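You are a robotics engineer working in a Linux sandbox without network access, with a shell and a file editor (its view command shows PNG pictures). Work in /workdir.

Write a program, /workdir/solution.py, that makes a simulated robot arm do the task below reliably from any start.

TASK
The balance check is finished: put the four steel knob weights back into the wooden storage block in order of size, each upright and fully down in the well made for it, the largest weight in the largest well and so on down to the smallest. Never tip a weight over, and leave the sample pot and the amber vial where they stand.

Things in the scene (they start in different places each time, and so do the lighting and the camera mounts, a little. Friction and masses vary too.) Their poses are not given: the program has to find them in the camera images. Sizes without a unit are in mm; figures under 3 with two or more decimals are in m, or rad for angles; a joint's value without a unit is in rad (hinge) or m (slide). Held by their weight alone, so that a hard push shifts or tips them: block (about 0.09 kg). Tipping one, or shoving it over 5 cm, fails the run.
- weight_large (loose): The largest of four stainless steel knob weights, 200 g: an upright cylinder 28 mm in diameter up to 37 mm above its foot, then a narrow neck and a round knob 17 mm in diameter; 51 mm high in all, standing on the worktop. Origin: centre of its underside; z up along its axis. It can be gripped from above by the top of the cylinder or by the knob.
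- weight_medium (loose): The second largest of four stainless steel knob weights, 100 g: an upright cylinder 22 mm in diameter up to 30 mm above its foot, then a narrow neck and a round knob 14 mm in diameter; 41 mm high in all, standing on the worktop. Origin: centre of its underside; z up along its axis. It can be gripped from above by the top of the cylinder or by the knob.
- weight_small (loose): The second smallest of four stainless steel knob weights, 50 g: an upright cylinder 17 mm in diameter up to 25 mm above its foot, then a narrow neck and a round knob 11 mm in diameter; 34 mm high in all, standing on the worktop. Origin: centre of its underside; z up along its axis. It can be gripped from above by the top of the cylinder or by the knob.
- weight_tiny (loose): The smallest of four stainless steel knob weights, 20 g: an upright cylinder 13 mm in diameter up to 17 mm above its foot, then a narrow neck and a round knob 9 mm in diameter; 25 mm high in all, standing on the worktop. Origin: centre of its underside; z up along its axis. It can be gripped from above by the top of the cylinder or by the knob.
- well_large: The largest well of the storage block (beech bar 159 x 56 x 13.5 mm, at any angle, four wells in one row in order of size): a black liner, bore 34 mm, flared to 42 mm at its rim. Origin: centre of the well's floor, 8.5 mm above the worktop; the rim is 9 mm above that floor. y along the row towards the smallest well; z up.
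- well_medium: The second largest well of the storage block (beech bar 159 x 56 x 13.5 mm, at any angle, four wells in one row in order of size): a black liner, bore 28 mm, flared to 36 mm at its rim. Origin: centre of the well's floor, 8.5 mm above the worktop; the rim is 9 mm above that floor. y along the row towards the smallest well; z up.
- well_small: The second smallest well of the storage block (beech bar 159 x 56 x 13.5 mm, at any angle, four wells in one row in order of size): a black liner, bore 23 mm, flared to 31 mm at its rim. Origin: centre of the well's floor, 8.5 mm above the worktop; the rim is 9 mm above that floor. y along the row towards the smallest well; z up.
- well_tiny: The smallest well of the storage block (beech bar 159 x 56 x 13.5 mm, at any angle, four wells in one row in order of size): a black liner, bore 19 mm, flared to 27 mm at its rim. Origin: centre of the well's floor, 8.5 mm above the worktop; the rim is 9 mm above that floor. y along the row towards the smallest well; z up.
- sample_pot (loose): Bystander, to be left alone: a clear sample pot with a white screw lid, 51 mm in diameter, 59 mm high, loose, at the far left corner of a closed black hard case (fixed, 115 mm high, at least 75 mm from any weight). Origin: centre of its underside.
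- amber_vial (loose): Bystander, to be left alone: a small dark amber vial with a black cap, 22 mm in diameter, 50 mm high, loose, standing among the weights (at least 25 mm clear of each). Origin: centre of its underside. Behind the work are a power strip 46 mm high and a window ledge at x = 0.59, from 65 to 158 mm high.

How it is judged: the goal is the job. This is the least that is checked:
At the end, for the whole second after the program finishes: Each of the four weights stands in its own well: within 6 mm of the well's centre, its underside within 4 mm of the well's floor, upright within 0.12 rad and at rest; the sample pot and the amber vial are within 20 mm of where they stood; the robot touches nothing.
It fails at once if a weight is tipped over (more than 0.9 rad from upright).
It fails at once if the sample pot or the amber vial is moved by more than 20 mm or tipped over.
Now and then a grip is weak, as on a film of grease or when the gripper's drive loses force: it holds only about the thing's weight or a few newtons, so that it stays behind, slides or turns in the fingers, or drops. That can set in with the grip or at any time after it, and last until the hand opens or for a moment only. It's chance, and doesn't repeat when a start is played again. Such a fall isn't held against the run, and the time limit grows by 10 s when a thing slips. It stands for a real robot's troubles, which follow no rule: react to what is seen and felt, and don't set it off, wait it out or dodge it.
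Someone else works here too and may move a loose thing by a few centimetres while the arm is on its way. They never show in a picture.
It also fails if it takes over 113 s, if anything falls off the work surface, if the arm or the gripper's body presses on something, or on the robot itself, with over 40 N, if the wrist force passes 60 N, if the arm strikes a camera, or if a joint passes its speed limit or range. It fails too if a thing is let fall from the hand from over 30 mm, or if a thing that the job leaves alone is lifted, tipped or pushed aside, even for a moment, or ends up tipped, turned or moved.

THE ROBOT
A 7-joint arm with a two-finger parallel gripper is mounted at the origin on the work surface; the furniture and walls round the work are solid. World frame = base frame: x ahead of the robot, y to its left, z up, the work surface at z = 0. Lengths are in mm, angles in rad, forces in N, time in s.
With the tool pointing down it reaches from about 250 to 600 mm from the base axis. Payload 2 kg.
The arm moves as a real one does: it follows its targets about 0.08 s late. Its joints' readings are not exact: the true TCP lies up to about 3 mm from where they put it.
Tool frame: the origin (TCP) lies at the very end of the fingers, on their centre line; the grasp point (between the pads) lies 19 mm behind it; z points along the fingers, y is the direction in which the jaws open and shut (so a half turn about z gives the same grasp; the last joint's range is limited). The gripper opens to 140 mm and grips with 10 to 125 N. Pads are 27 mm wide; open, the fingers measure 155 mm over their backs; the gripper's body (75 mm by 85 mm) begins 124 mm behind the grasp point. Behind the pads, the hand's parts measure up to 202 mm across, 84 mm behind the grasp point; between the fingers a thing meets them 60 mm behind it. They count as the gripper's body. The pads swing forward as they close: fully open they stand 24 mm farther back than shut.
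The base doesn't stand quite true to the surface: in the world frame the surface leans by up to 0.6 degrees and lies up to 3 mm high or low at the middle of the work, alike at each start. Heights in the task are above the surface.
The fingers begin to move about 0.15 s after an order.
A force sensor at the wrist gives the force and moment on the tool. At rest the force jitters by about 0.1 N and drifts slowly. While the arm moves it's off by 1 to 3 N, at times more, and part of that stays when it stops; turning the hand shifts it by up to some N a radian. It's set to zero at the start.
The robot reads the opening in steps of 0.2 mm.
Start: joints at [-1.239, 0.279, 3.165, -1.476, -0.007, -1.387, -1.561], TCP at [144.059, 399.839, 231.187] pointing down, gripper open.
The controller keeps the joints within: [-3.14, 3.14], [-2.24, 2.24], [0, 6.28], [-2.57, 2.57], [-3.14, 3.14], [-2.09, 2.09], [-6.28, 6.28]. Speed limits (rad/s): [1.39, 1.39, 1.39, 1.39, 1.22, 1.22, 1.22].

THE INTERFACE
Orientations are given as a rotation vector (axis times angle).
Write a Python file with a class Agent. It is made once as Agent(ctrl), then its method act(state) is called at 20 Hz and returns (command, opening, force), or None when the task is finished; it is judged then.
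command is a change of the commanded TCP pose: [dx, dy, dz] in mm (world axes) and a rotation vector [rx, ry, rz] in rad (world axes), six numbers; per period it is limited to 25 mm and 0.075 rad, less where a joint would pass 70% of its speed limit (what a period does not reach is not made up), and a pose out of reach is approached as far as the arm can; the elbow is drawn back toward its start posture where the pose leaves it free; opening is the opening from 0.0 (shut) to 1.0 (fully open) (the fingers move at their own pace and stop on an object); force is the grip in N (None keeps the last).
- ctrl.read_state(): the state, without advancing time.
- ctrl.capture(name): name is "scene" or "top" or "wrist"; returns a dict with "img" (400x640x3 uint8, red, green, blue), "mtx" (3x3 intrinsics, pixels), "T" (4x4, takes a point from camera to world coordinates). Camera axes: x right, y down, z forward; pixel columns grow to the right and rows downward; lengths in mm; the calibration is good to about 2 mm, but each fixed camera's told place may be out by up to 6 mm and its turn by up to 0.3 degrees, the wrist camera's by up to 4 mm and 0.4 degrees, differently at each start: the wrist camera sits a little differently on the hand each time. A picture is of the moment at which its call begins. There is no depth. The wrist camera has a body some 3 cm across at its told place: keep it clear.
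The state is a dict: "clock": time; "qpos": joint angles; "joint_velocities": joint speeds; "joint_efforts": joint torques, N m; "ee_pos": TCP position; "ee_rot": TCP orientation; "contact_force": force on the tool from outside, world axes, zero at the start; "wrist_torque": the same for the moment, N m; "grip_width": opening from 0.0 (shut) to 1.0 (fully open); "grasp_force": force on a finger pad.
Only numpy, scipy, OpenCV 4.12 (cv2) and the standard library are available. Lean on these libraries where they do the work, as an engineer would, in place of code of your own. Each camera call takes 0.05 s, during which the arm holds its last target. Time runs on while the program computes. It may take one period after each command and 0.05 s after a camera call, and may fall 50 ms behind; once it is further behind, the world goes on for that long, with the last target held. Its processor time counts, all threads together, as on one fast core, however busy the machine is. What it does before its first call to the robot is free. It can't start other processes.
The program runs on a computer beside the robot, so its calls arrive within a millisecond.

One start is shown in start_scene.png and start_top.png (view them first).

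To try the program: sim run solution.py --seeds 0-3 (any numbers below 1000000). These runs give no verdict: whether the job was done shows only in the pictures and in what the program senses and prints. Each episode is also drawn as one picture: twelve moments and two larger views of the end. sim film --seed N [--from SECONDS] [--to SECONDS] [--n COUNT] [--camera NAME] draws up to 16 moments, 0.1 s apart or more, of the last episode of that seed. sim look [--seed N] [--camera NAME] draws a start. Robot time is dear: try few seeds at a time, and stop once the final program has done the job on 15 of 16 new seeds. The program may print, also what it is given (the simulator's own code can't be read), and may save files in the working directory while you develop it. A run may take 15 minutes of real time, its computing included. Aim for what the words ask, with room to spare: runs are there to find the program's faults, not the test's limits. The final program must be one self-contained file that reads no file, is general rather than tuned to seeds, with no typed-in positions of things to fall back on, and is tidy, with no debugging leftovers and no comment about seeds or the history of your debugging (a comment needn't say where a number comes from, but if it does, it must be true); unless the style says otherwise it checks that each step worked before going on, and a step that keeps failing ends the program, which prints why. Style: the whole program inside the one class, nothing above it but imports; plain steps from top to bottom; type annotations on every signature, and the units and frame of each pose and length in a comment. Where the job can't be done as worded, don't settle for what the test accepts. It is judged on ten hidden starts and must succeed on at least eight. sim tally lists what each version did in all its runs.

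View /workdir/start_scene.png

View /workdir/start_top.png

```bash
cd /workdir; ls -la; sim --help; sim run --help; sim look --help; sim film --help; python3 -V; nproc
```

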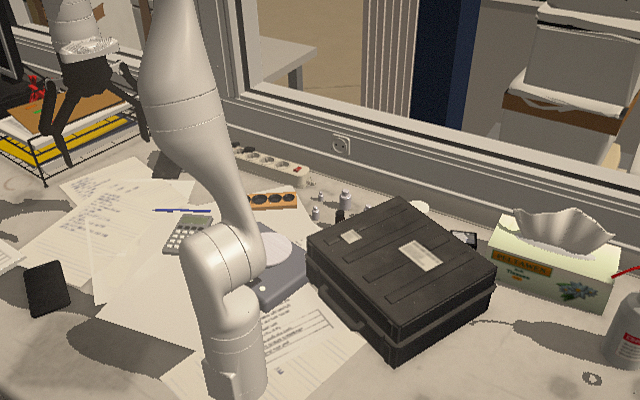

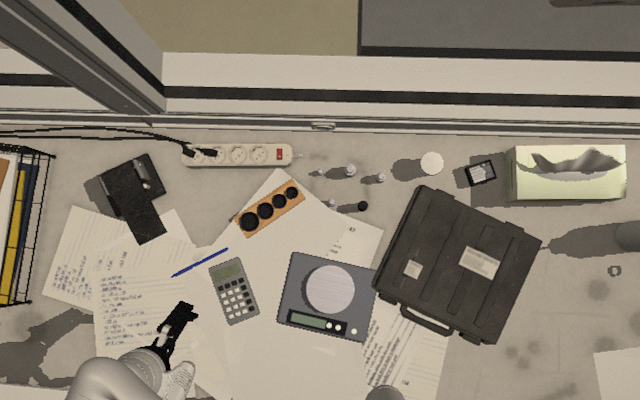

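```text
total 884
drwxr-xr-x  3 agent agent   4096 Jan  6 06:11 .
drwxr-xr-x 23 root  root    4096 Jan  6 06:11 ..
drwxr-xr-x  2 agent agent   4096 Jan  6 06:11 pics
-rw-r--r--  1 agent agent 464157 Jan  1  1970 start_scene.png
-rw-r--r--  1 agent agent 425385 Jan  1  1970 start_top.png
usage: sim [-h] {run,look,film,tally} ...

positional arguments:
  {run,look,film,tally}

options:
  -h, --help            show this help message and exit
usage: sim run [-h] [--seeds SEEDS] [--film] program

positional arguments:
  program

options:
  -h, --help     show this help message and exit
  --seeds SEEDS
  --film
usage: sim look [-h] [--seed SEED] [--camera CAMERA]

options:
  -h, --help       show this help message and exit
  --seed SEED
  --camera CAMERA
usage: sim film [-h] [--seed SEED] [--from START] [--to STOP] [--n N]
                [--camera CAMERA]

options:
  -h, --help       show this help message and exit
  --seed SEED
  --from START
  --to STOP
  --n N
  --camera CAMERA
Python 3.13.15
4
```

```bash
cd /workdir; for s in 1 2 3 4 5 6; do sim look --seed $s --camera top; done; sim look --seed 1 --camera wrist; ls pics; sim tally
```

```text
picture: /workdir/pics/look_1.png
picture: /workdir/pics/look_2.png
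picture: /workdir/pics/look_3.png
picture: /workdir/pics/look_4.png
picture: /workdir/pics/look_5.png
picture: /workdir/pics/look_6.png
picture: /workdir/pics/look_7.png
look_1.png
look_2.png
look_3.png
look_4.png
look_5.png
look_6.png
look_7.png
no runs yet
```

```bash
cd /workdir; cat > probe0.py <<'E'
import numpy as np, cv2
class Agent:
    def __init__(s,c):
        s.c=c
    def act(s,st):
        np.set_printoptions(precision=4,suppress=True)
        print(st)
        for n in ('scene','top','wrist'):
            d=s.c.capture(n); print(n,d['mtx'],d['T'],d.keys())
        print([a for a in dir(s.c)])
        return None
E
sim run probe0.py --seeds 1; python3 -c "
import cv2,numpy as np
I=[cv2.imread(f'pics/look_{i}.png') for i in range(1,8)]
print([i.shape for i in I])
J=[cv2.resize(i[110:330,170:500],None,fx=2,fy=2,interpolation=cv2.INTER_CUBIC) for i in I[:6]]
cv2.imwrite('m.png',np.vstack([np.hstack(J[i:i+2]) for i in (0,2,4)]))"
```

View /workdir/m.png

View /workdir/pics/look_7.png

```text
seed 1: ran (1.45 s)
  peaks (forces smoothed over 0.04 s; joint_speed as a share of its limit): {'wrist_N': 0.02, 'joint_speed': 0.0}
  printed:
    {'clock': 0.0, 'qpos': array([-1.2391,  0.2786,  3.1651, -1.4764, -0.0066, -1.3867, -1.5611]), 'joint_velocities': array([-0.0026,  0.0004,  0.0032,  0.0032,  0.0018,  0.0022,  0.0014]), 'joint_efforts': array([ -0.0833, -14.8009,  -0.0951,   9.2713,  -0.0081,   0.1006,
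             0.0258]), 'ee_pos': array([144.0583, 399.8395, 231.1858]), 'ee_rot': array([-2.5705, -1.8061,  0.0001]), 'contact_force': array([0., 0., 0.]), 'wrist_torque': array([ 0.0043, -0.0098,  0.0029]), 'grasp_force': 0.0, 'grip_width': 1.0000571428571428}
    scene [[533.5005   0.     324.6403]
     [  0.     533.5005 199.1664]
     [  0.       0.       1.    ]] [[   0.5702   -0.4865    0.6619 -345.4484]
     [  -0.8215   -0.3424    0.456  -417.5875]
     [   0.0048   -0.8038   -0.5949  767.1287]
     [   0.        0.        0.        1.    ]] dict_keys(['img', 'mtx', 'T'])
    top [[609.2011   0.     325.0102]
     [  0.     609.2011 202.1933]
     [  0.       0.       1.    ]] [[  -0.0193   -0.9987    0.0479  360.4421]
     [  -0.9997    0.0185   -0.0165  149.3614]
     [   0.0156   -0.0482   -0.9987 1349.8076]
     [   0.        0.        0.        1.    ]] dict_keys(['img', 'mtx', 'T'])
    wrist [[301.7209   0.     321.9281]
     [  0.     301.7209 196.2824]
     [  0.       0.       1.    ]] [[ -0.941    0.3336   0.0573 117.5801]
     [  0.3385   0.9279   0.1565 347.8804]
     [ -0.001    0.1666  -0.986  467.2601]
     [  0.       0.       0.       1.    ]] dict_keys(['img', 'mtx', 'T'])
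    ['PlanningError', '__class__', '__delattr__', '__dict__', '__dir__', '__doc__', '__eq__', '__format__', '__ge__', '__getattribute__', '__getstate__', '__gt__', '__hash__', '__init__', '__init_subclass__', '__le__', '__lt__', '__module__', '__ne__', '__new__', '__reduce__', '__reduce_ex__', '__repr__', '__setattr__', '__sizeof__', '__str__', '__subclasshook__', '__weakref__', 'capture', 'read_state']
1 run
[(400, 640, 3), (400, 640, 3), (400, 640, 3), (400, 640, 3), (400, 640, 3), (400, 640, 3), (400, 640, 3)]
```

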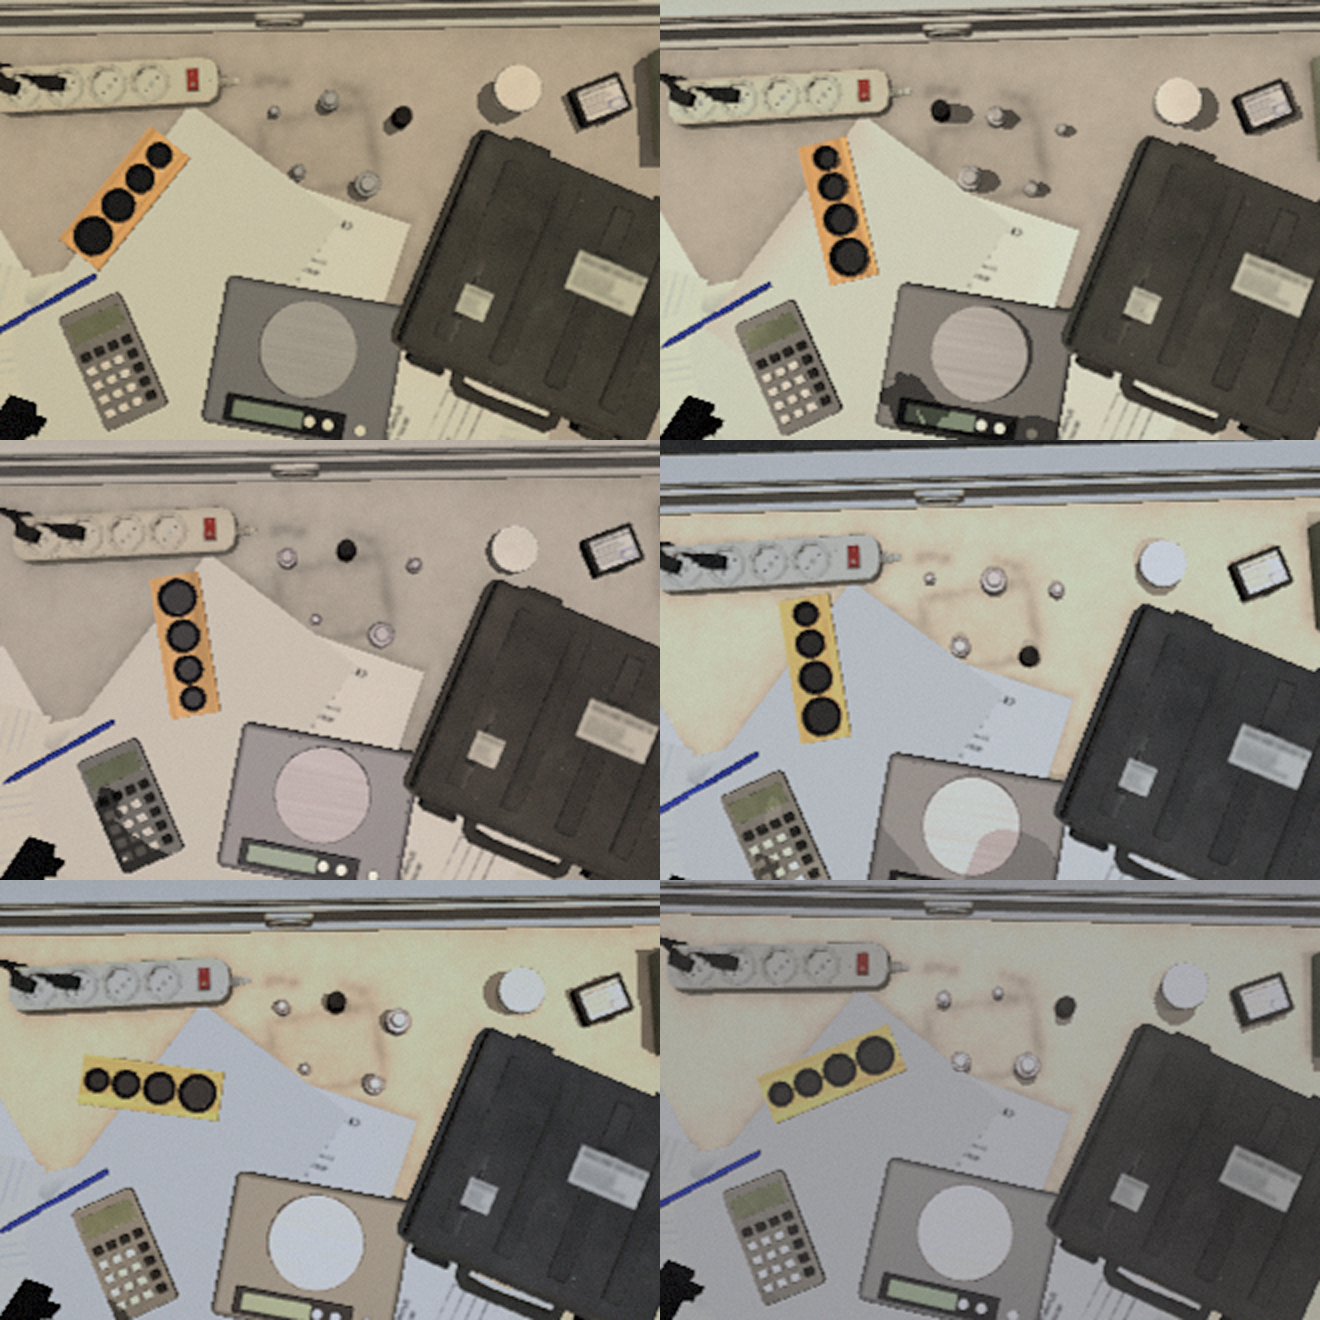

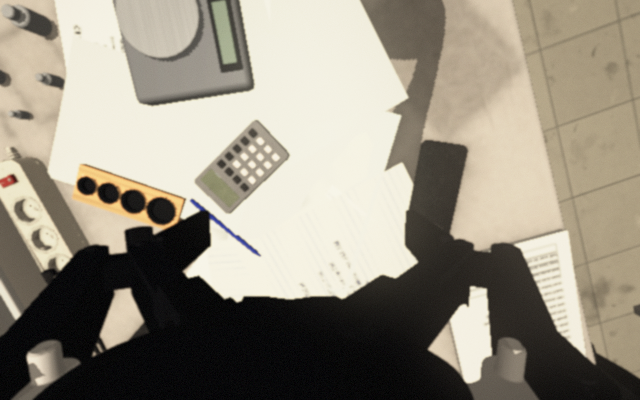

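```bash
cd /workdir; mkdir -p data; cat > probe1.py <<'E'
import numpy as np, cv2, pickle, os, time
from scipy.spatial.transform import Rotation as R
class Agent:
    def __init__(s,c):
        s.c=c; s.g=s.run(); s.op=1.0; s.D=[]; s.L=[]
    def act(s,st):
        s.st=st; s.L.append(st)
        return next(s.g,None)
    def snap(s,n,tag):
        d=s.c.capture(n); d['st']=s.c.read_state(); d['tag']=tag; d['cam']=n; s.D.append(d)
    def go(s,p,yaw,v=250,w=0.75,settle=6):
        Rt=R.from_euler('z',yaw)*R.from_rotvec([np.pi,0,0])
        dp=np.array(p)-s.p; dr=(Rt*s.R.inv()).as_rotvec()
        n=int(max(np.linalg.norm(dp)/v,np.linalg.norm(dr)/w)*1.5*20)+3
        u=np.linspace(0,1,n+1); u=np.diff(3*u*u-2*u**3)
        for k in u: yield np.r_[dp*k,dr*k],s.op,20
        s.p=np.array(p,float); s.R=Rt
        for k in range(settle): yield np.zeros(6),s.op,20
        print(round(s.st['clock'],2),p,yaw,(s.st['ee_pos']-s.p).round(2),(R.from_rotvec(s.st['ee_rot'])*Rt.inv()).as_rotvec().round(4),s.st['qpos'].round(2),s.st['contact_force'].round(2),round(s.st['grip_width'],3))
    def run(s):
        s.p=s.st['ee_pos'].copy(); s.R=R.from_rotvec(s.st['ee_rot'])
        s.snap('top','t'); s.snap('scene','s')
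        yield from s.go([440,240,110],1.2); s.snap('wrist','b0')
        s.op=0.35
        yield from s.go([450,160,90],1.2); s.snap('wrist','w0')
        yield from s.go([470,90,90],0.3); s.snap('wrist','w1')
        yield from s.go([450,100,90],-0.6); s.snap('wrist','w2')
        s.op=0
        yield from s.go([450,190,70],-0.6); s.snap('wrist','w3')
        s.snap('top','t2')
        pickle.dump((s.D,s.L),open(f'data/p1_{time.time():.0f}_{os.getpid()}.pk','wb'))
E
sim run probe1.py --seeds 1-4; ls data
```

```text
seed 1: ran (10.6 s)
  peaks (forces smoothed over 0.04 s; joint_speed as a share of its limit): {'wrist_N': 1.54, 'joint_speed': 0.55}
  printed:
    2.65 [440, 240, 110] 1.2 [ 0.04 -0.1  -0.08] [-0.0001  0.0001 -0.0002] [-0.57  0.54  3.25 -1.47 -0.06 -1.13 -0.81] [-0.16  0.52  0.09] 1.0
    3.6 [450, 160, 90] 1.2 [ 0.06 -0.27 -0.02] [-0.      0.     -0.0006] [-0.4   0.51  3.24 -1.59 -0.05 -1.04 -0.66] [ 0.19  0.42 -0.35] 0.35
    5.85 [470, 90, 90] 0.3 [ 0.   -0.02 -0.  ] [-0.  0. -0.] [-0.33  0.52  3.35 -1.59 -0.12 -1.04 -1.35] [-0.55  0.19  0.06] 0.35
    8.15 [450, 100, 90] -0.6 [-0.    0.02  0.  ] [-0. -0.  0.] [-0.39  0.48  3.39 -1.66 -0.14 -1.02 -2.26] [-0.55  0.24  0.2 ] 0.35
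    9.2 [450, 190, 70] -0.6 [-0.1   0.19 -0.1 ] [-0.0001  0.0002  0.0004] [-0.5   0.56  3.31 -1.59 -0.11 -1.   -2.48] [-0.67  0.29 -0.02] 0.0
seed 2: ran (10.6 s)
  peaks (forces smoothed over 0.04 s; joint_speed as a share of its limit): {'wrist_N': 1.54, 'joint_speed': 0.55}; upsets: ['weight_large was moved 19 mm at 1.8 s']
  printed:
    2.65 [440, 240, 110] 1.2 [ 0.04 -0.1  -0.08] [-0.0001  0.0001 -0.0002] [-0.57  0.54  3.25 -1.47 -0.06 -1.13 -0.81] [ 0.08 -0.   -0.09] 1.0
    3.6 [450, 160, 90] 1.2 [ 0.06 -0.27 -0.02] [-0.      0.     -0.0006] [-0.4   0.51  3.24 -1.59 -0.05 -1.04 -0.66] [ 0.12 -0.14  0.32] 0.35
    5.85 [470, 90, 90] 0.3 [ 0.   -0.02 -0.  ] [-0.  0. -0.] [-0.33  0.52  3.35 -1.59 -0.12 -1.04 -1.35] [-0.3  -0.35  0.11] 0.35
    8.15 [450, 100, 90] -0.6 [-0.    0.01  0.01] [ 0. -0.  0.] [-0.39  0.48  3.39 -1.66 -0.14 -1.02 -2.26] [ 0.1  -0.18 -0.06] 0.35
    9.2 [450, 190, 70] -0.6 [-0.1   0.18 -0.1 ] [-0.0001  0.0002  0.0005] [-0.5   0.56  3.31 -1.59 -0.11 -1.   -2.48] [-0.28 -0.15 -0.16] 0.0
seed 3: ran (10.6 s)
  peaks (forces smoothed over 0.04 s; joint_speed as a share of its limit): {'wrist_N': 1.54, 'joint_speed': 0.55}; upsets: ['weight_large was moved 25 mm at 1.5 s']
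  printed:
    2.65 [440, 240, 110] 1.2 [ 0.04 -0.1  -0.08] [-0.0001  0.0001 -0.0002] [-0.57  0.54  3.25 -1.47 -0.06 -1.13 -0.81] [-0.03 -0.03 -0.45] 1.0
    3.6 [450, 160, 90] 1.2 [ 0.06 -0.27 -0.02] [-0.      0.     -0.0006] [-0.4   0.51  3.24 -1.59 -0.05 -1.04 -0.66] [-0.35  0.01 -0.31] 0.35
    5.85 [470, 90, 90] 0.3 [ 0.   -0.02 -0.  ] [-0.      0.     -0.0001] [-0.33  0.52  3.35 -1.59 -0.12 -1.04 -1.35] [ 0.3   0.05 -0.48] 0.35
    8.15 [450, 100, 90] -0.6 [-0.    0.01  0.  ] [ 0. -0.  0.] [-0.39  0.48  3.39 -1.66 -0.14 -1.02 -2.26] [ 0.16 -0.46 -0.36] 0.35
    9.2 [450, 190, 70] -0.6 [-0.1   0.19 -0.1 ] [-0.0001  0.0002  0.0005] [-0.5   0.56  3.31 -1.59 -0.11 -1.   -2.48] [-0.06 -0.51 -0.53] 0.0
seed 4: ran (10.6 s)
  peaks (forces smoothed over 0.04 s; joint_speed as a share of its limit): {'wrist_N': 1.54, 'joint_speed': 0.55}
  printed:
    2.65 [440, 240, 110] 1.2 [ 0.04 -0.1  -0.08] [-0.0001  0.0001 -0.0002] [-0.57  0.54  3.25 -1.47 -0.06 -1.13 -0.81] [-0.13  0.35  0.2 ] 1.0
    3.6 [450, 160, 90] 1.2 [ 0.06 -0.26 -0.02] [-0.      0.     -0.0006] [-0.4   0.51  3.24 -1.59 -0.05 -1.04 -0.66] [0.73 0.24 0.  ] 0.35
    5.85 [470, 90, 90] 0.3 [ 0.01 -0.02 -0.  ] [-0.      0.     -0.0001] [-0.33  0.52  3.35 -1.59 -0.12 -1.04 -1.35] [-0.01  0.75  0.  ] 0.35
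    8.15 [450, 100, 90] -0.6 [-0.    0.02  0.  ] [ 0. -0.  0.] [-0.39  0.48  3.39 -1.66 -0.14 -1.02 -2.26] [ 0.56  0.87 -0.11] 0.35
    9.2 [450, 190, 70] -0.6 [-0.1   0.19 -0.1 ] [-0.0001  0.0002  0.0005] [-0.5   0.56  3.31 -1.59 -0.11 -1.   -2.48] [0.29 0.75 0.39] 0.0
seed 1 drawn, picture: /workdir/pics/film_5_1.png
seed 2 drawn, picture: /workdir/pics/film_5_2.png
seed 3 drawn, picture: /workdir/pics/film_5_3.png
seed 4 drawn, picture: /workdir/pics/film_5_4.png
4 run
p1_1799216030_993.pk
p1_1799216031_996.pk
p1_1799216033_999.pk
p1_1799216035_997.pk
```

```bash
cd /workdir; python3 -c "
import cv2,numpy as np,pickle,glob
from scipy.spatial.transform import Rotation as R
np.set_printoptions(precision=4,suppress=True)
rows=[]
for f in sorted(glob.glob('data/p1*')):
    D,L=pickle.load(open(f,'rb'))
    W=[d for d in D if d['cam']=='wrist']
    rows.append(np.hstack([W[i]['img'][...,::-1] for i in (0,2,4)]))
    for d in W[::4]:
        H=np.eye(4);H[:3,:3]=R.from_rotvec(d['st']['ee_rot']).as_matrix();H[:3,3]=d['st']['ee_pos']
        print((np.linalg.inv(H)@d['T'])[:3].ravel(),d['mtx'].ravel()[[0,2,5]])
cv2.imwrite('m.png',np.vstack(rows))"
```

View /workdir/m.png

View /workdir/pics/film_5_2.png

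```text
[  -0.0004    0.986     0.1666  -57.886    -1.       -0.0006    0.0009
   -7.2717    0.001    -0.1666    0.986  -236.046 ] [301.7209 321.9281 196.2824]
[  -0.0007    0.986     0.1666  -57.9348   -1.       -0.0008    0.0009
   -7.3503    0.001    -0.1666    0.986  -236.0372] [301.7209 321.9281 196.2824]
[  -0.0004    0.986     0.1666  -57.8856   -1.       -0.0005    0.0009
   -7.2696    0.001    -0.1666    0.986  -236.0454] [301.7209 321.9281 196.2824]
[  -0.0007    0.986     0.1666  -57.9339   -1.       -0.0008    0.0009
   -7.3489    0.001    -0.1666    0.986  -236.0378] [301.7209 321.9281 196.2824]
[  -0.0004    0.986     0.1666  -57.8888   -1.       -0.0005    0.0009
   -7.2729    0.001    -0.1666    0.986  -236.0473] [301.7209 321.9281 196.2824]
[  -0.0007    0.986     0.1666  -57.9372   -1.       -0.0008    0.0009
   -7.3531    0.001    -0.1666    0.986  -236.0384] [301.7209 321.9281 196.2824]
[  -0.0004    0.986     0.1666  -57.8844   -1.       -0.0005    0.0009
   -7.2676    0.001    -0.1666    0.986  -236.047 ] [301.7209 321.9281 196.2824]
[  -0.0007    0.986     0.1666  -57.932    -1.       -0.0008    0.0009
   -7.3444    0.001    -0.1666    0.986  -236.038 ] [301.7209 321.9281 196.2824]
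```

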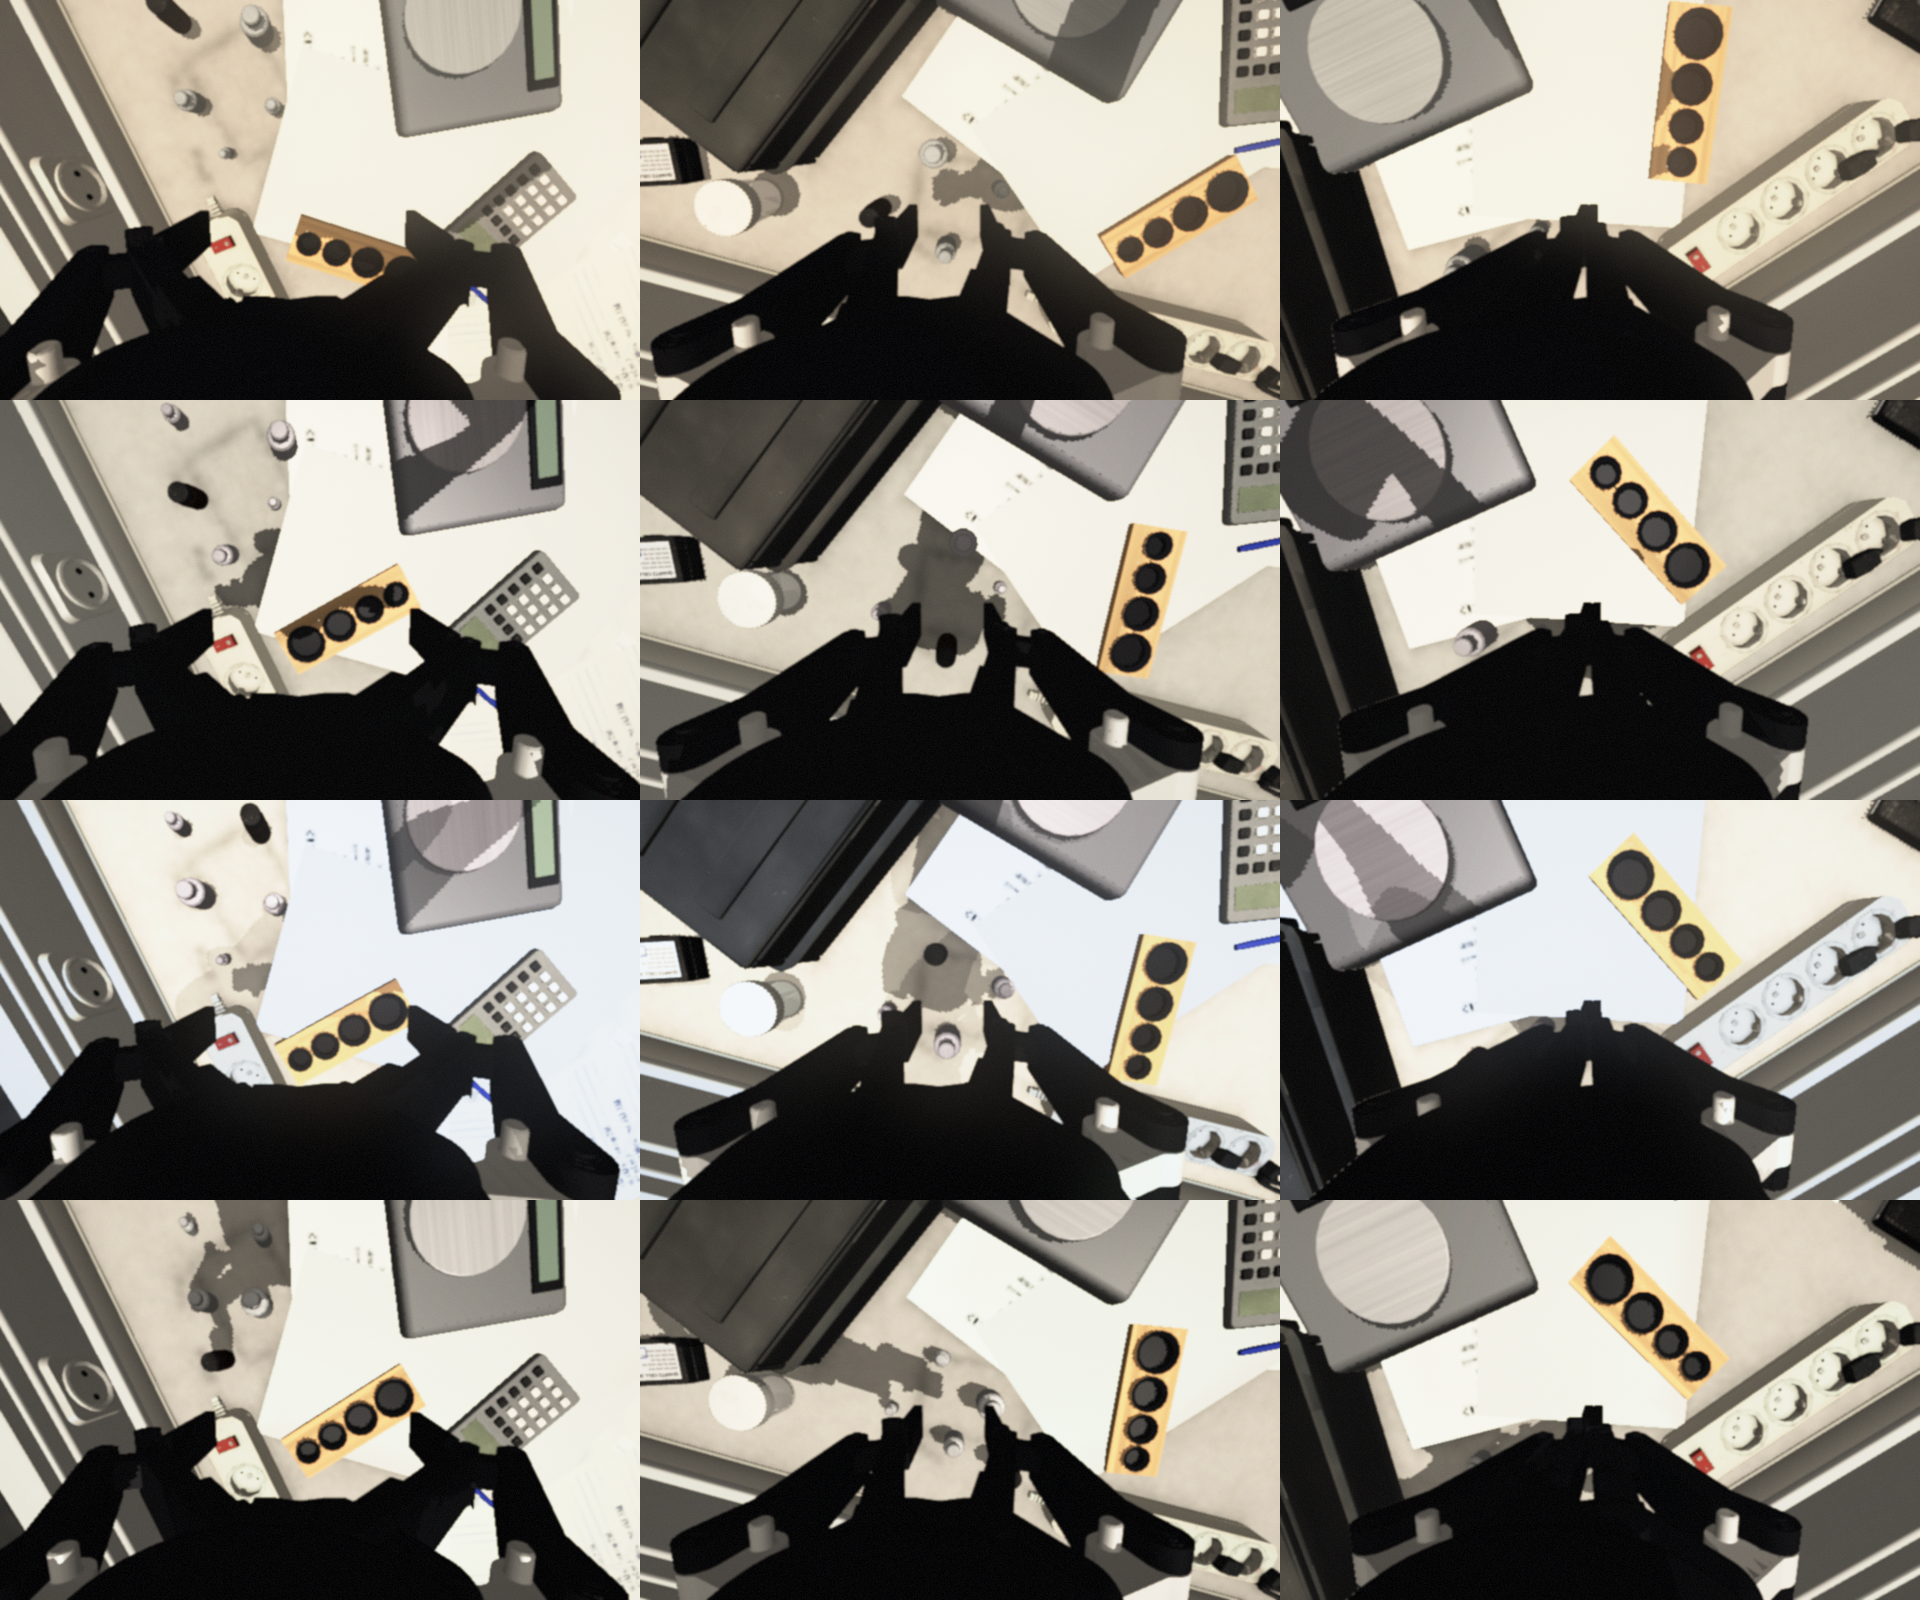

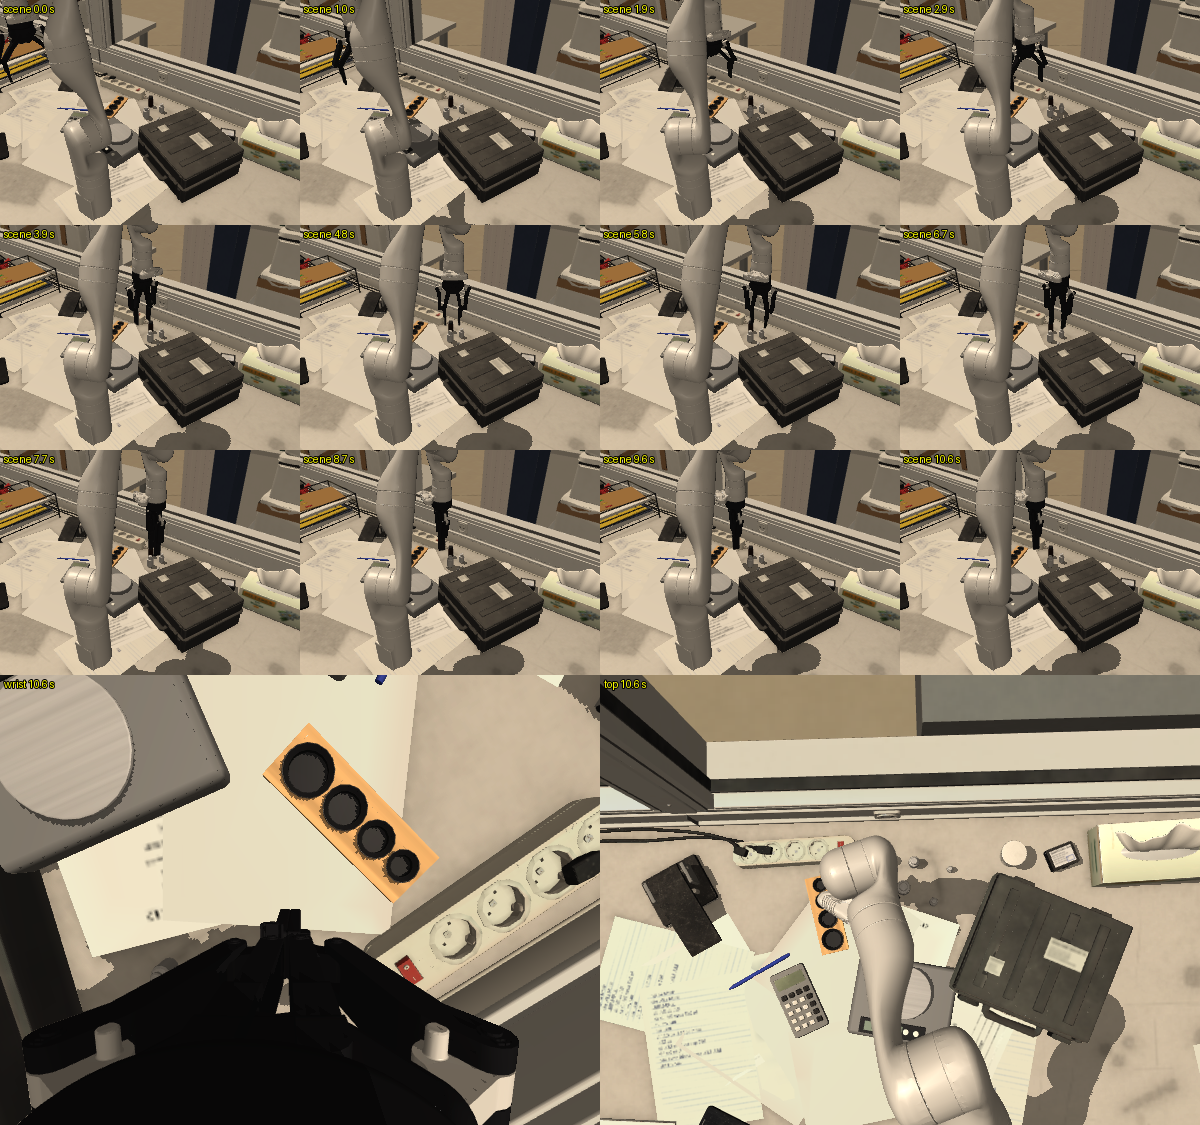

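```bash
cd /workdir; python3 -c "
import cv2,numpy as np,pickle,glob
rows=[]
for f in sorted(glob.glob('data/p1*')):
    D,L=pickle.load(open(f,'rb'))
    W=[d for d in D if d['cam']=='wrist']
    rows.append(np.hstack([cv2.resize(W[i]['img'][y:y+170,x:x+190,::-1],None,fx=3,fy=3,interpolation=cv2.INTER_CUBIC) for i,x,y in ((0,130,0),(1,170,60),(2,210,110))]))
cv2.imwrite('m.png',np.vstack(rows))"
```

View /workdir/m.png

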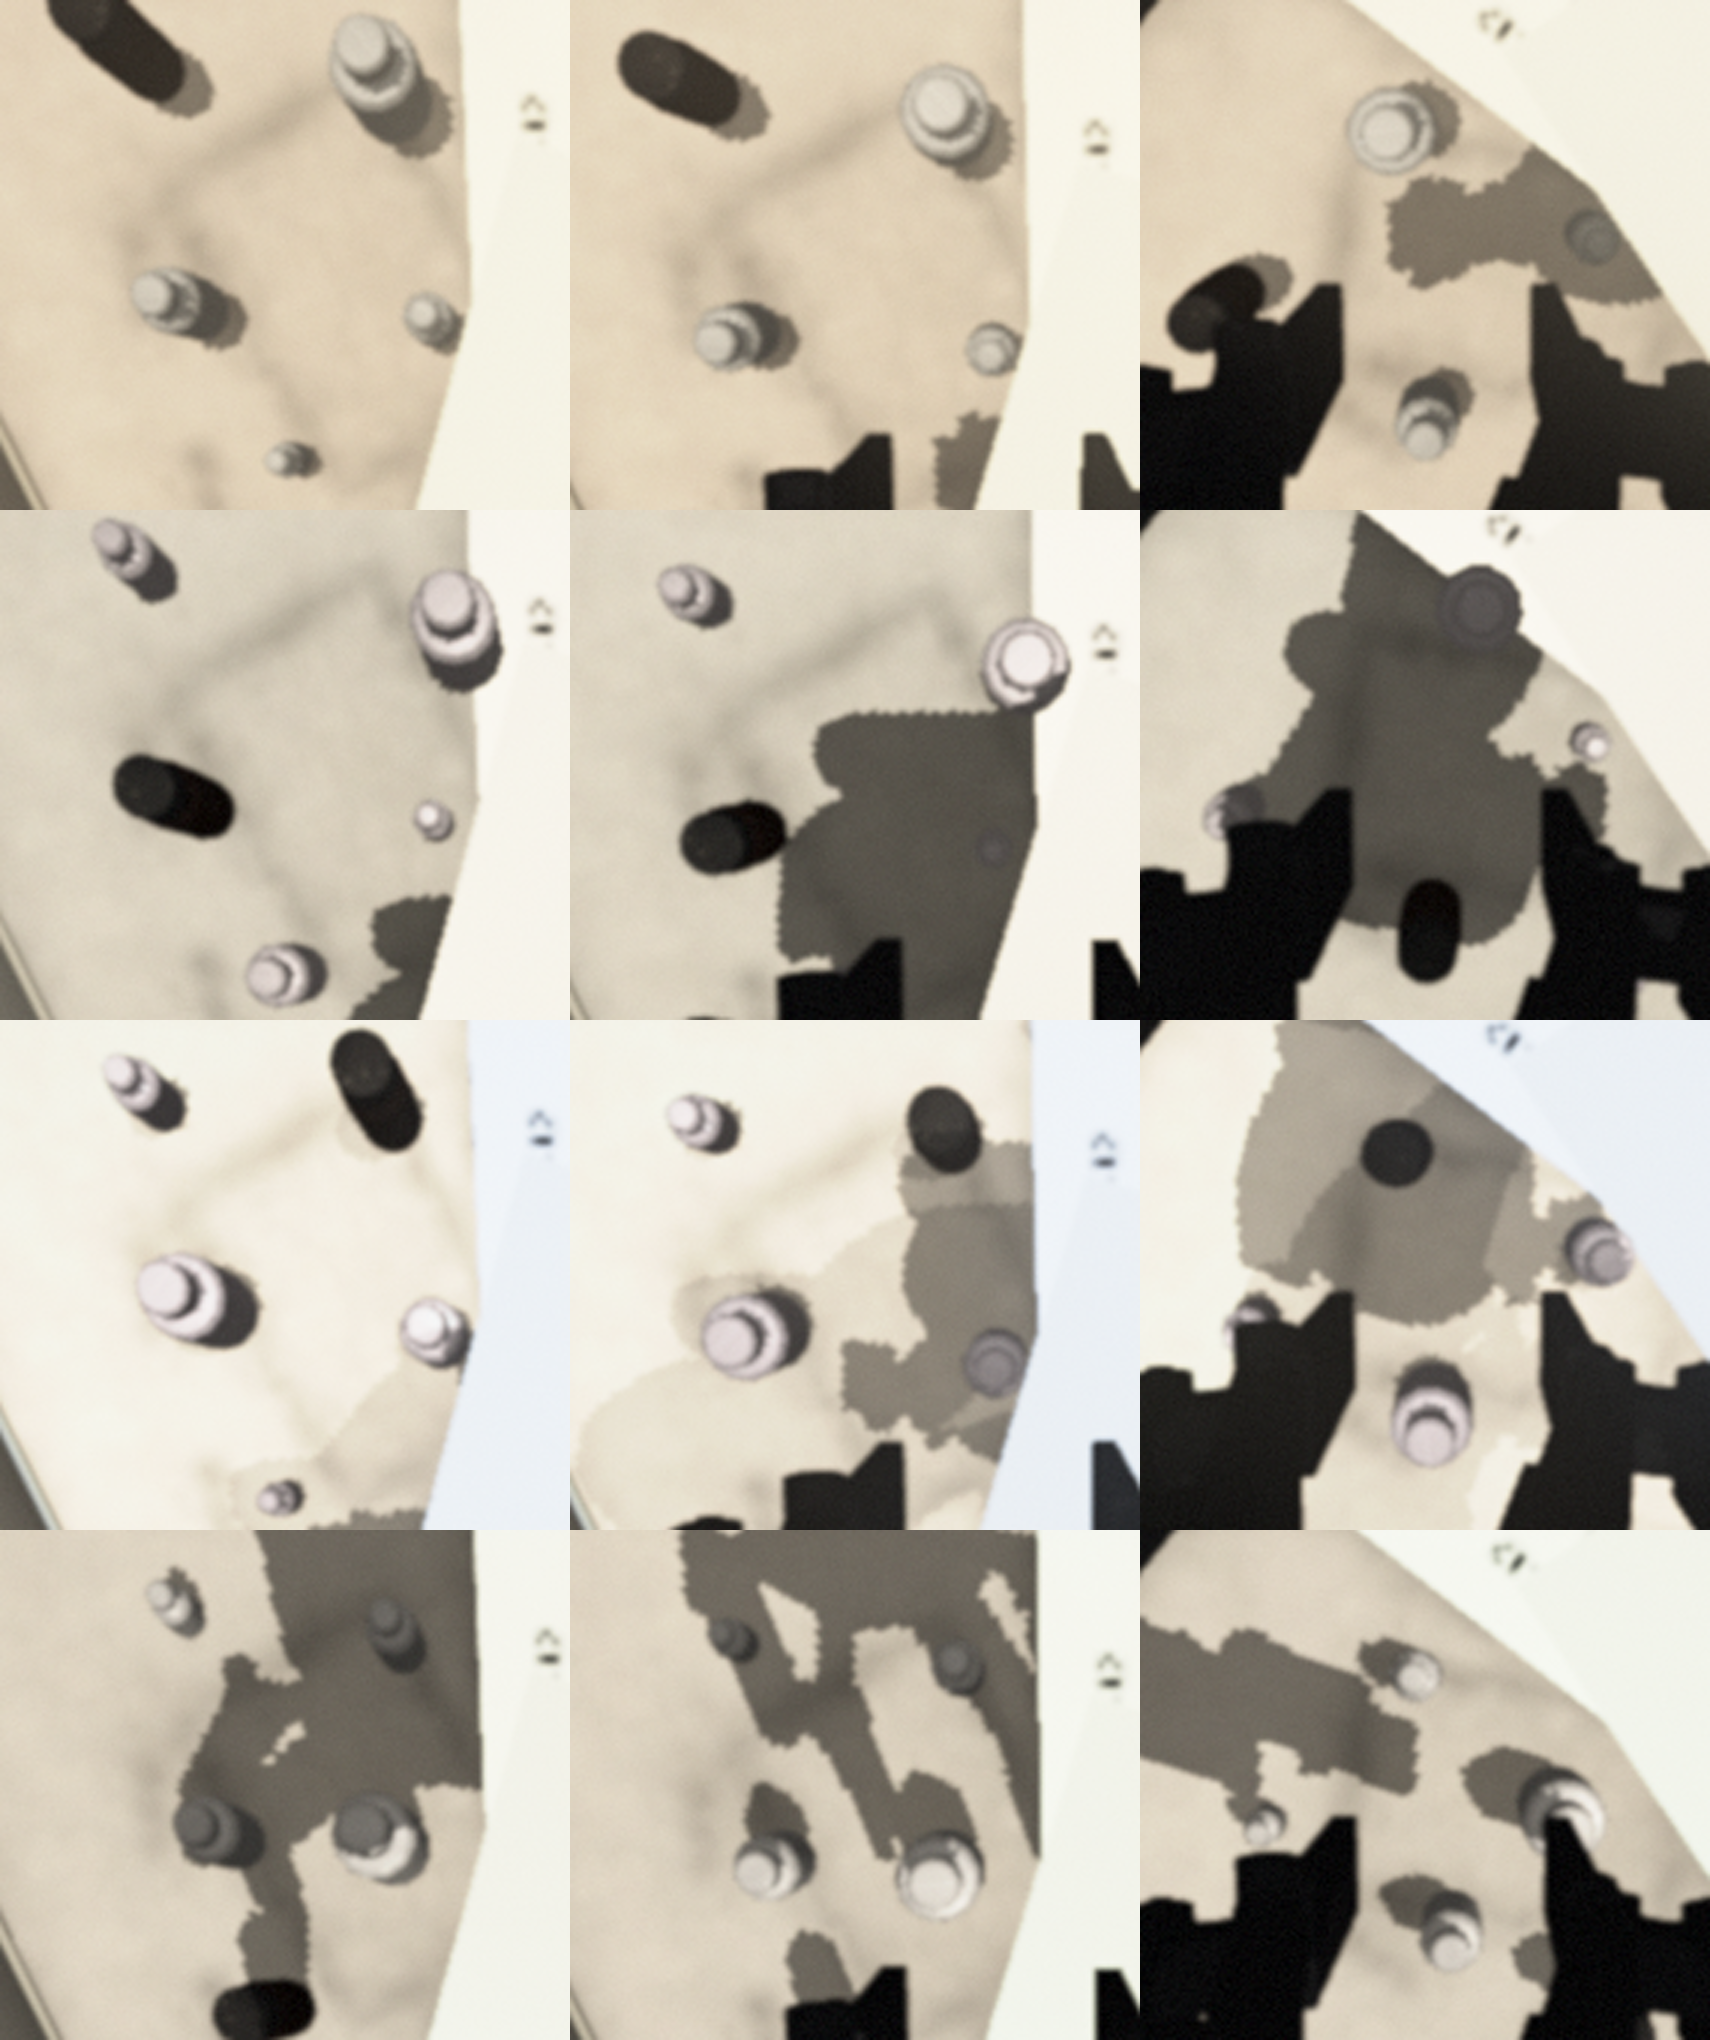

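```bash
cd /workdir; cat > lib.py <<'E'
import cv2,numpy as np,pickle,glob
from scipy.spatial.transform import Rotation as R
np.set_printoptions(precision=3,suppress=True,linewidth=160)
def proj(d,P):
    T=d['T'];q=(np.asarray(P,float)-T[:3,3])@T[:3,:3];q=q@d['mtx'].T;return q[...,:2]/q[...,2:]
def rect(d,im,o,n,res,h):
    T=d['T'];A=np.array([[res,0,o[0]-T[0,3]],[0,res,o[1]-T[1,3]],[0,0,h-T[2,3]]])
    H=d['mtx']@T[:3,:3].T@A
    return cv2.warpPerspective(im,H,n,flags=cv2.INTER_LINEAR|cv2.WARP_INVERSE_MAP,borderMode=cv2.BORDER_REPLICATE)
def lg(d):
    return np.log(d['img'].astype(np.float32).mean(2)+10)
def ring(d,o,n,res,r,h,near=False,g0=0.02):
    I=rect(d,cv2.GaussianBlur(lg(d),(0,0),0.5),o,n,res,h)
    gx=cv2.Sobel(I,-1,1,0)/(8*res);gy=cv2.Sobel(I,-1,0,1)/(8*res)
    m=np.sqrt(gx*gx+gy*gy+g0*g0);gx/=m;gy/=m
    k=int(r/res+4);y,x=np.mgrid[-k:k+1,-k:k+1]*res;q=np.hypot(x,y)+1e-6
    w=np.exp(-.5*((q-r)/(0.6*res))**2)
    if near:
        c=d['T'][:2,3]-(np.array(o)+np.array(n)*res/2);c/=np.linalg.norm(c)
        w=w*((x*c[0]+y*c[1])*near>0)
    w/=w.sum()
    return cv2.filter2D(gx,-1,w*x/q)+cv2.filter2D(gy,-1,w*y/q)
E
cat > t1.py <<'E'
from lib import *
S=[(14,37,8.5,51),(11,30,7,41),(8.5,25,5.5,34),(6.5,17,4.5,25)]
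rows=[]
for f in sorted(glob.glob('data/p1*')):
    D,L=pickle.load(open(f,'rb'))
    W=[d for d in D if d['cam']=='wrist']
    print([proj(W[4],R.from_rotvec(W[4]['st']['ee_rot']).apply([-13.5,0,0])+W[4]['st']['ee_pos'])])
    o=(250,-100);n=(350,500);row=[]
    for V in (W[:4],D[:1]):
      for r,h,k,H in S:
        M=sum(-ring(d,o,n,1,k*.9,H-1)-ring(d,o,n,1,r*.92,h-.5) for d in V)/len(V)/2
        row.append(np.clip(M*400,0,255)[:,::1].astype(np.uint8))
        out=[]
        for i in range(4):
            _,v,_,p=cv2.minMaxLoc(M);out.append((round(v,2),p[0]+o[0],p[1]+o[1]));cv2.circle(M,p,15,0,-1)
        print(2*r,out)
    rows.append(np.hstack(row[:5]))
cv2.imwrite('m.png',np.vstack(rows))
E
python3 t1.py
```

```text
[array([312.963, 201.912])]
28 [(0.28, 430, 58), (0.28, 471, 41), (0.27, 476, 153), (0.26, 493, 234)]
22 [(0.32, 308, 133), (0.3, 481, 156), (0.29, 298, 94), (0.29, 414, 292)]
17.0 [(0.41, 305, 130), (0.41, 402, 340), (0.36, 419, 300), (0.33, 299, 106)]
13.0 [(0.53, 401, 346), (0.46, 419, 307), (0.42, 300, 132), (0.33, 482, 42)]
28 [(0.55, 405, 336), (0.53, 297, -55), (0.49, 371, 364), (0.47, 343, 377)]
22 [(0.64, 434, 312), (0.56, 290, -56), (0.51, 451, -64), (0.5, 521, 321)]
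17.0 [(0.75, 461, 291), (0.69, 516, 105), (0.66, 425, 65), (0.64, 456, 311)]
13.0 [(0.86, 519, 104), (0.68, 425, 65), (0.67, 457, 313), (0.67, 497, 26)]
[array([312.964, 201.911])]
28 [(0.43, 316, 197), (0.37, 307, 147), (0.35, 285, 59), (0.3, 539, 289)]
22 [(0.49, 304, 139), (0.46, 316, 201), (0.43, 288, 62), (0.37, 424, 270)]
17.0 [(0.56, 301, 135), (0.44, 286, 61), (0.43, 315, 205), (0.41, 407, 259)]
13.0 [(0.56, 407, 264), (0.54, 404, 285), (0.52, 296, 136), (0.45, 354, 265)]
28 [(0.66, 426, 273), (0.55, 301, -67), (0.5, 284, 37), (0.48, 287, -61)]
22 [(0.86, 358, 262), (0.72, 426, 55), (0.68, 390, 269), (0.59, 286, -64)]
17.0 [(0.79, 358, 262), (0.74, 428, 52), (0.74, 512, 157), (0.64, 264, 348)]
13.0 [(0.85, 516, 158), (0.79, 427, 52), (0.69, 264, 351), (0.69, 449, 266)]
[array([312.958, 201.915])]
28 [(0.43, 307, 149), (0.34, 316, 195), (0.28, 484, 78), (0.27, 513, 94)]
22 [(0.46, 316, 199), (0.45, 305, 136), (0.41, 303, 151), (0.37, 297, 95)]
17.0 [(0.54, 302, 130), (0.46, 316, 203), (0.44, 299, 107), (0.44, 443, 131)]
13.0 [(0.51, 298, 130), (0.48, 508, 90), (0.44, 298, 109), (0.41, 444, 134)]
28 [(0.61, 411, 292), (0.54, 287, -56), (0.52, 270, 337), (0.49, 509, 97)]
22 [(0.74, 447, 298), (0.67, 509, 97), (0.59, 269, 338), (0.56, 288, -60)]
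17.0 [(0.82, 438, 135), (0.77, 478, 302), (0.74, 513, 96), (0.61, 267, 341)]
13.0 [(0.92, 440, 136), (0.81, 498, 28), (0.78, 513, 96), (0.74, 268, -34)]
[array([312.971, 201.908])]
28 [(0.4, 308, 149), (0.37, 318, 199), (0.35, 471, 39), (0.35, 294, 77)]
22 [(0.52, 295, 85), (0.48, 306, 134), (0.44, 318, 203), (0.4, 404, 268)]
17.0 [(0.55, 295, 91), (0.54, 303, 130), (0.51, 301, 110), (0.46, 408, 272)]
13.0 [(0.55, 424, 271), (0.53, 299, 126), (0.52, 296, 106), (0.52, 409, 275)]
28 [(0.64, 408, 278), (0.54, 307, -61), (0.5, 293, -55), (0.49, 449, 134)]
22 [(0.67, 445, 286), (0.58, 301, -62), (0.58, 406, 281), (0.55, 517, 103)]
17.0 [(0.83, 477, 292), (0.64, 518, 103), (0.64, 300, -63), (0.59, 436, 66)]
13.0 [(0.86, 436, 66), (0.76, 478, 292), (0.68, 451, 133), (0.64, 430, 273)]
```

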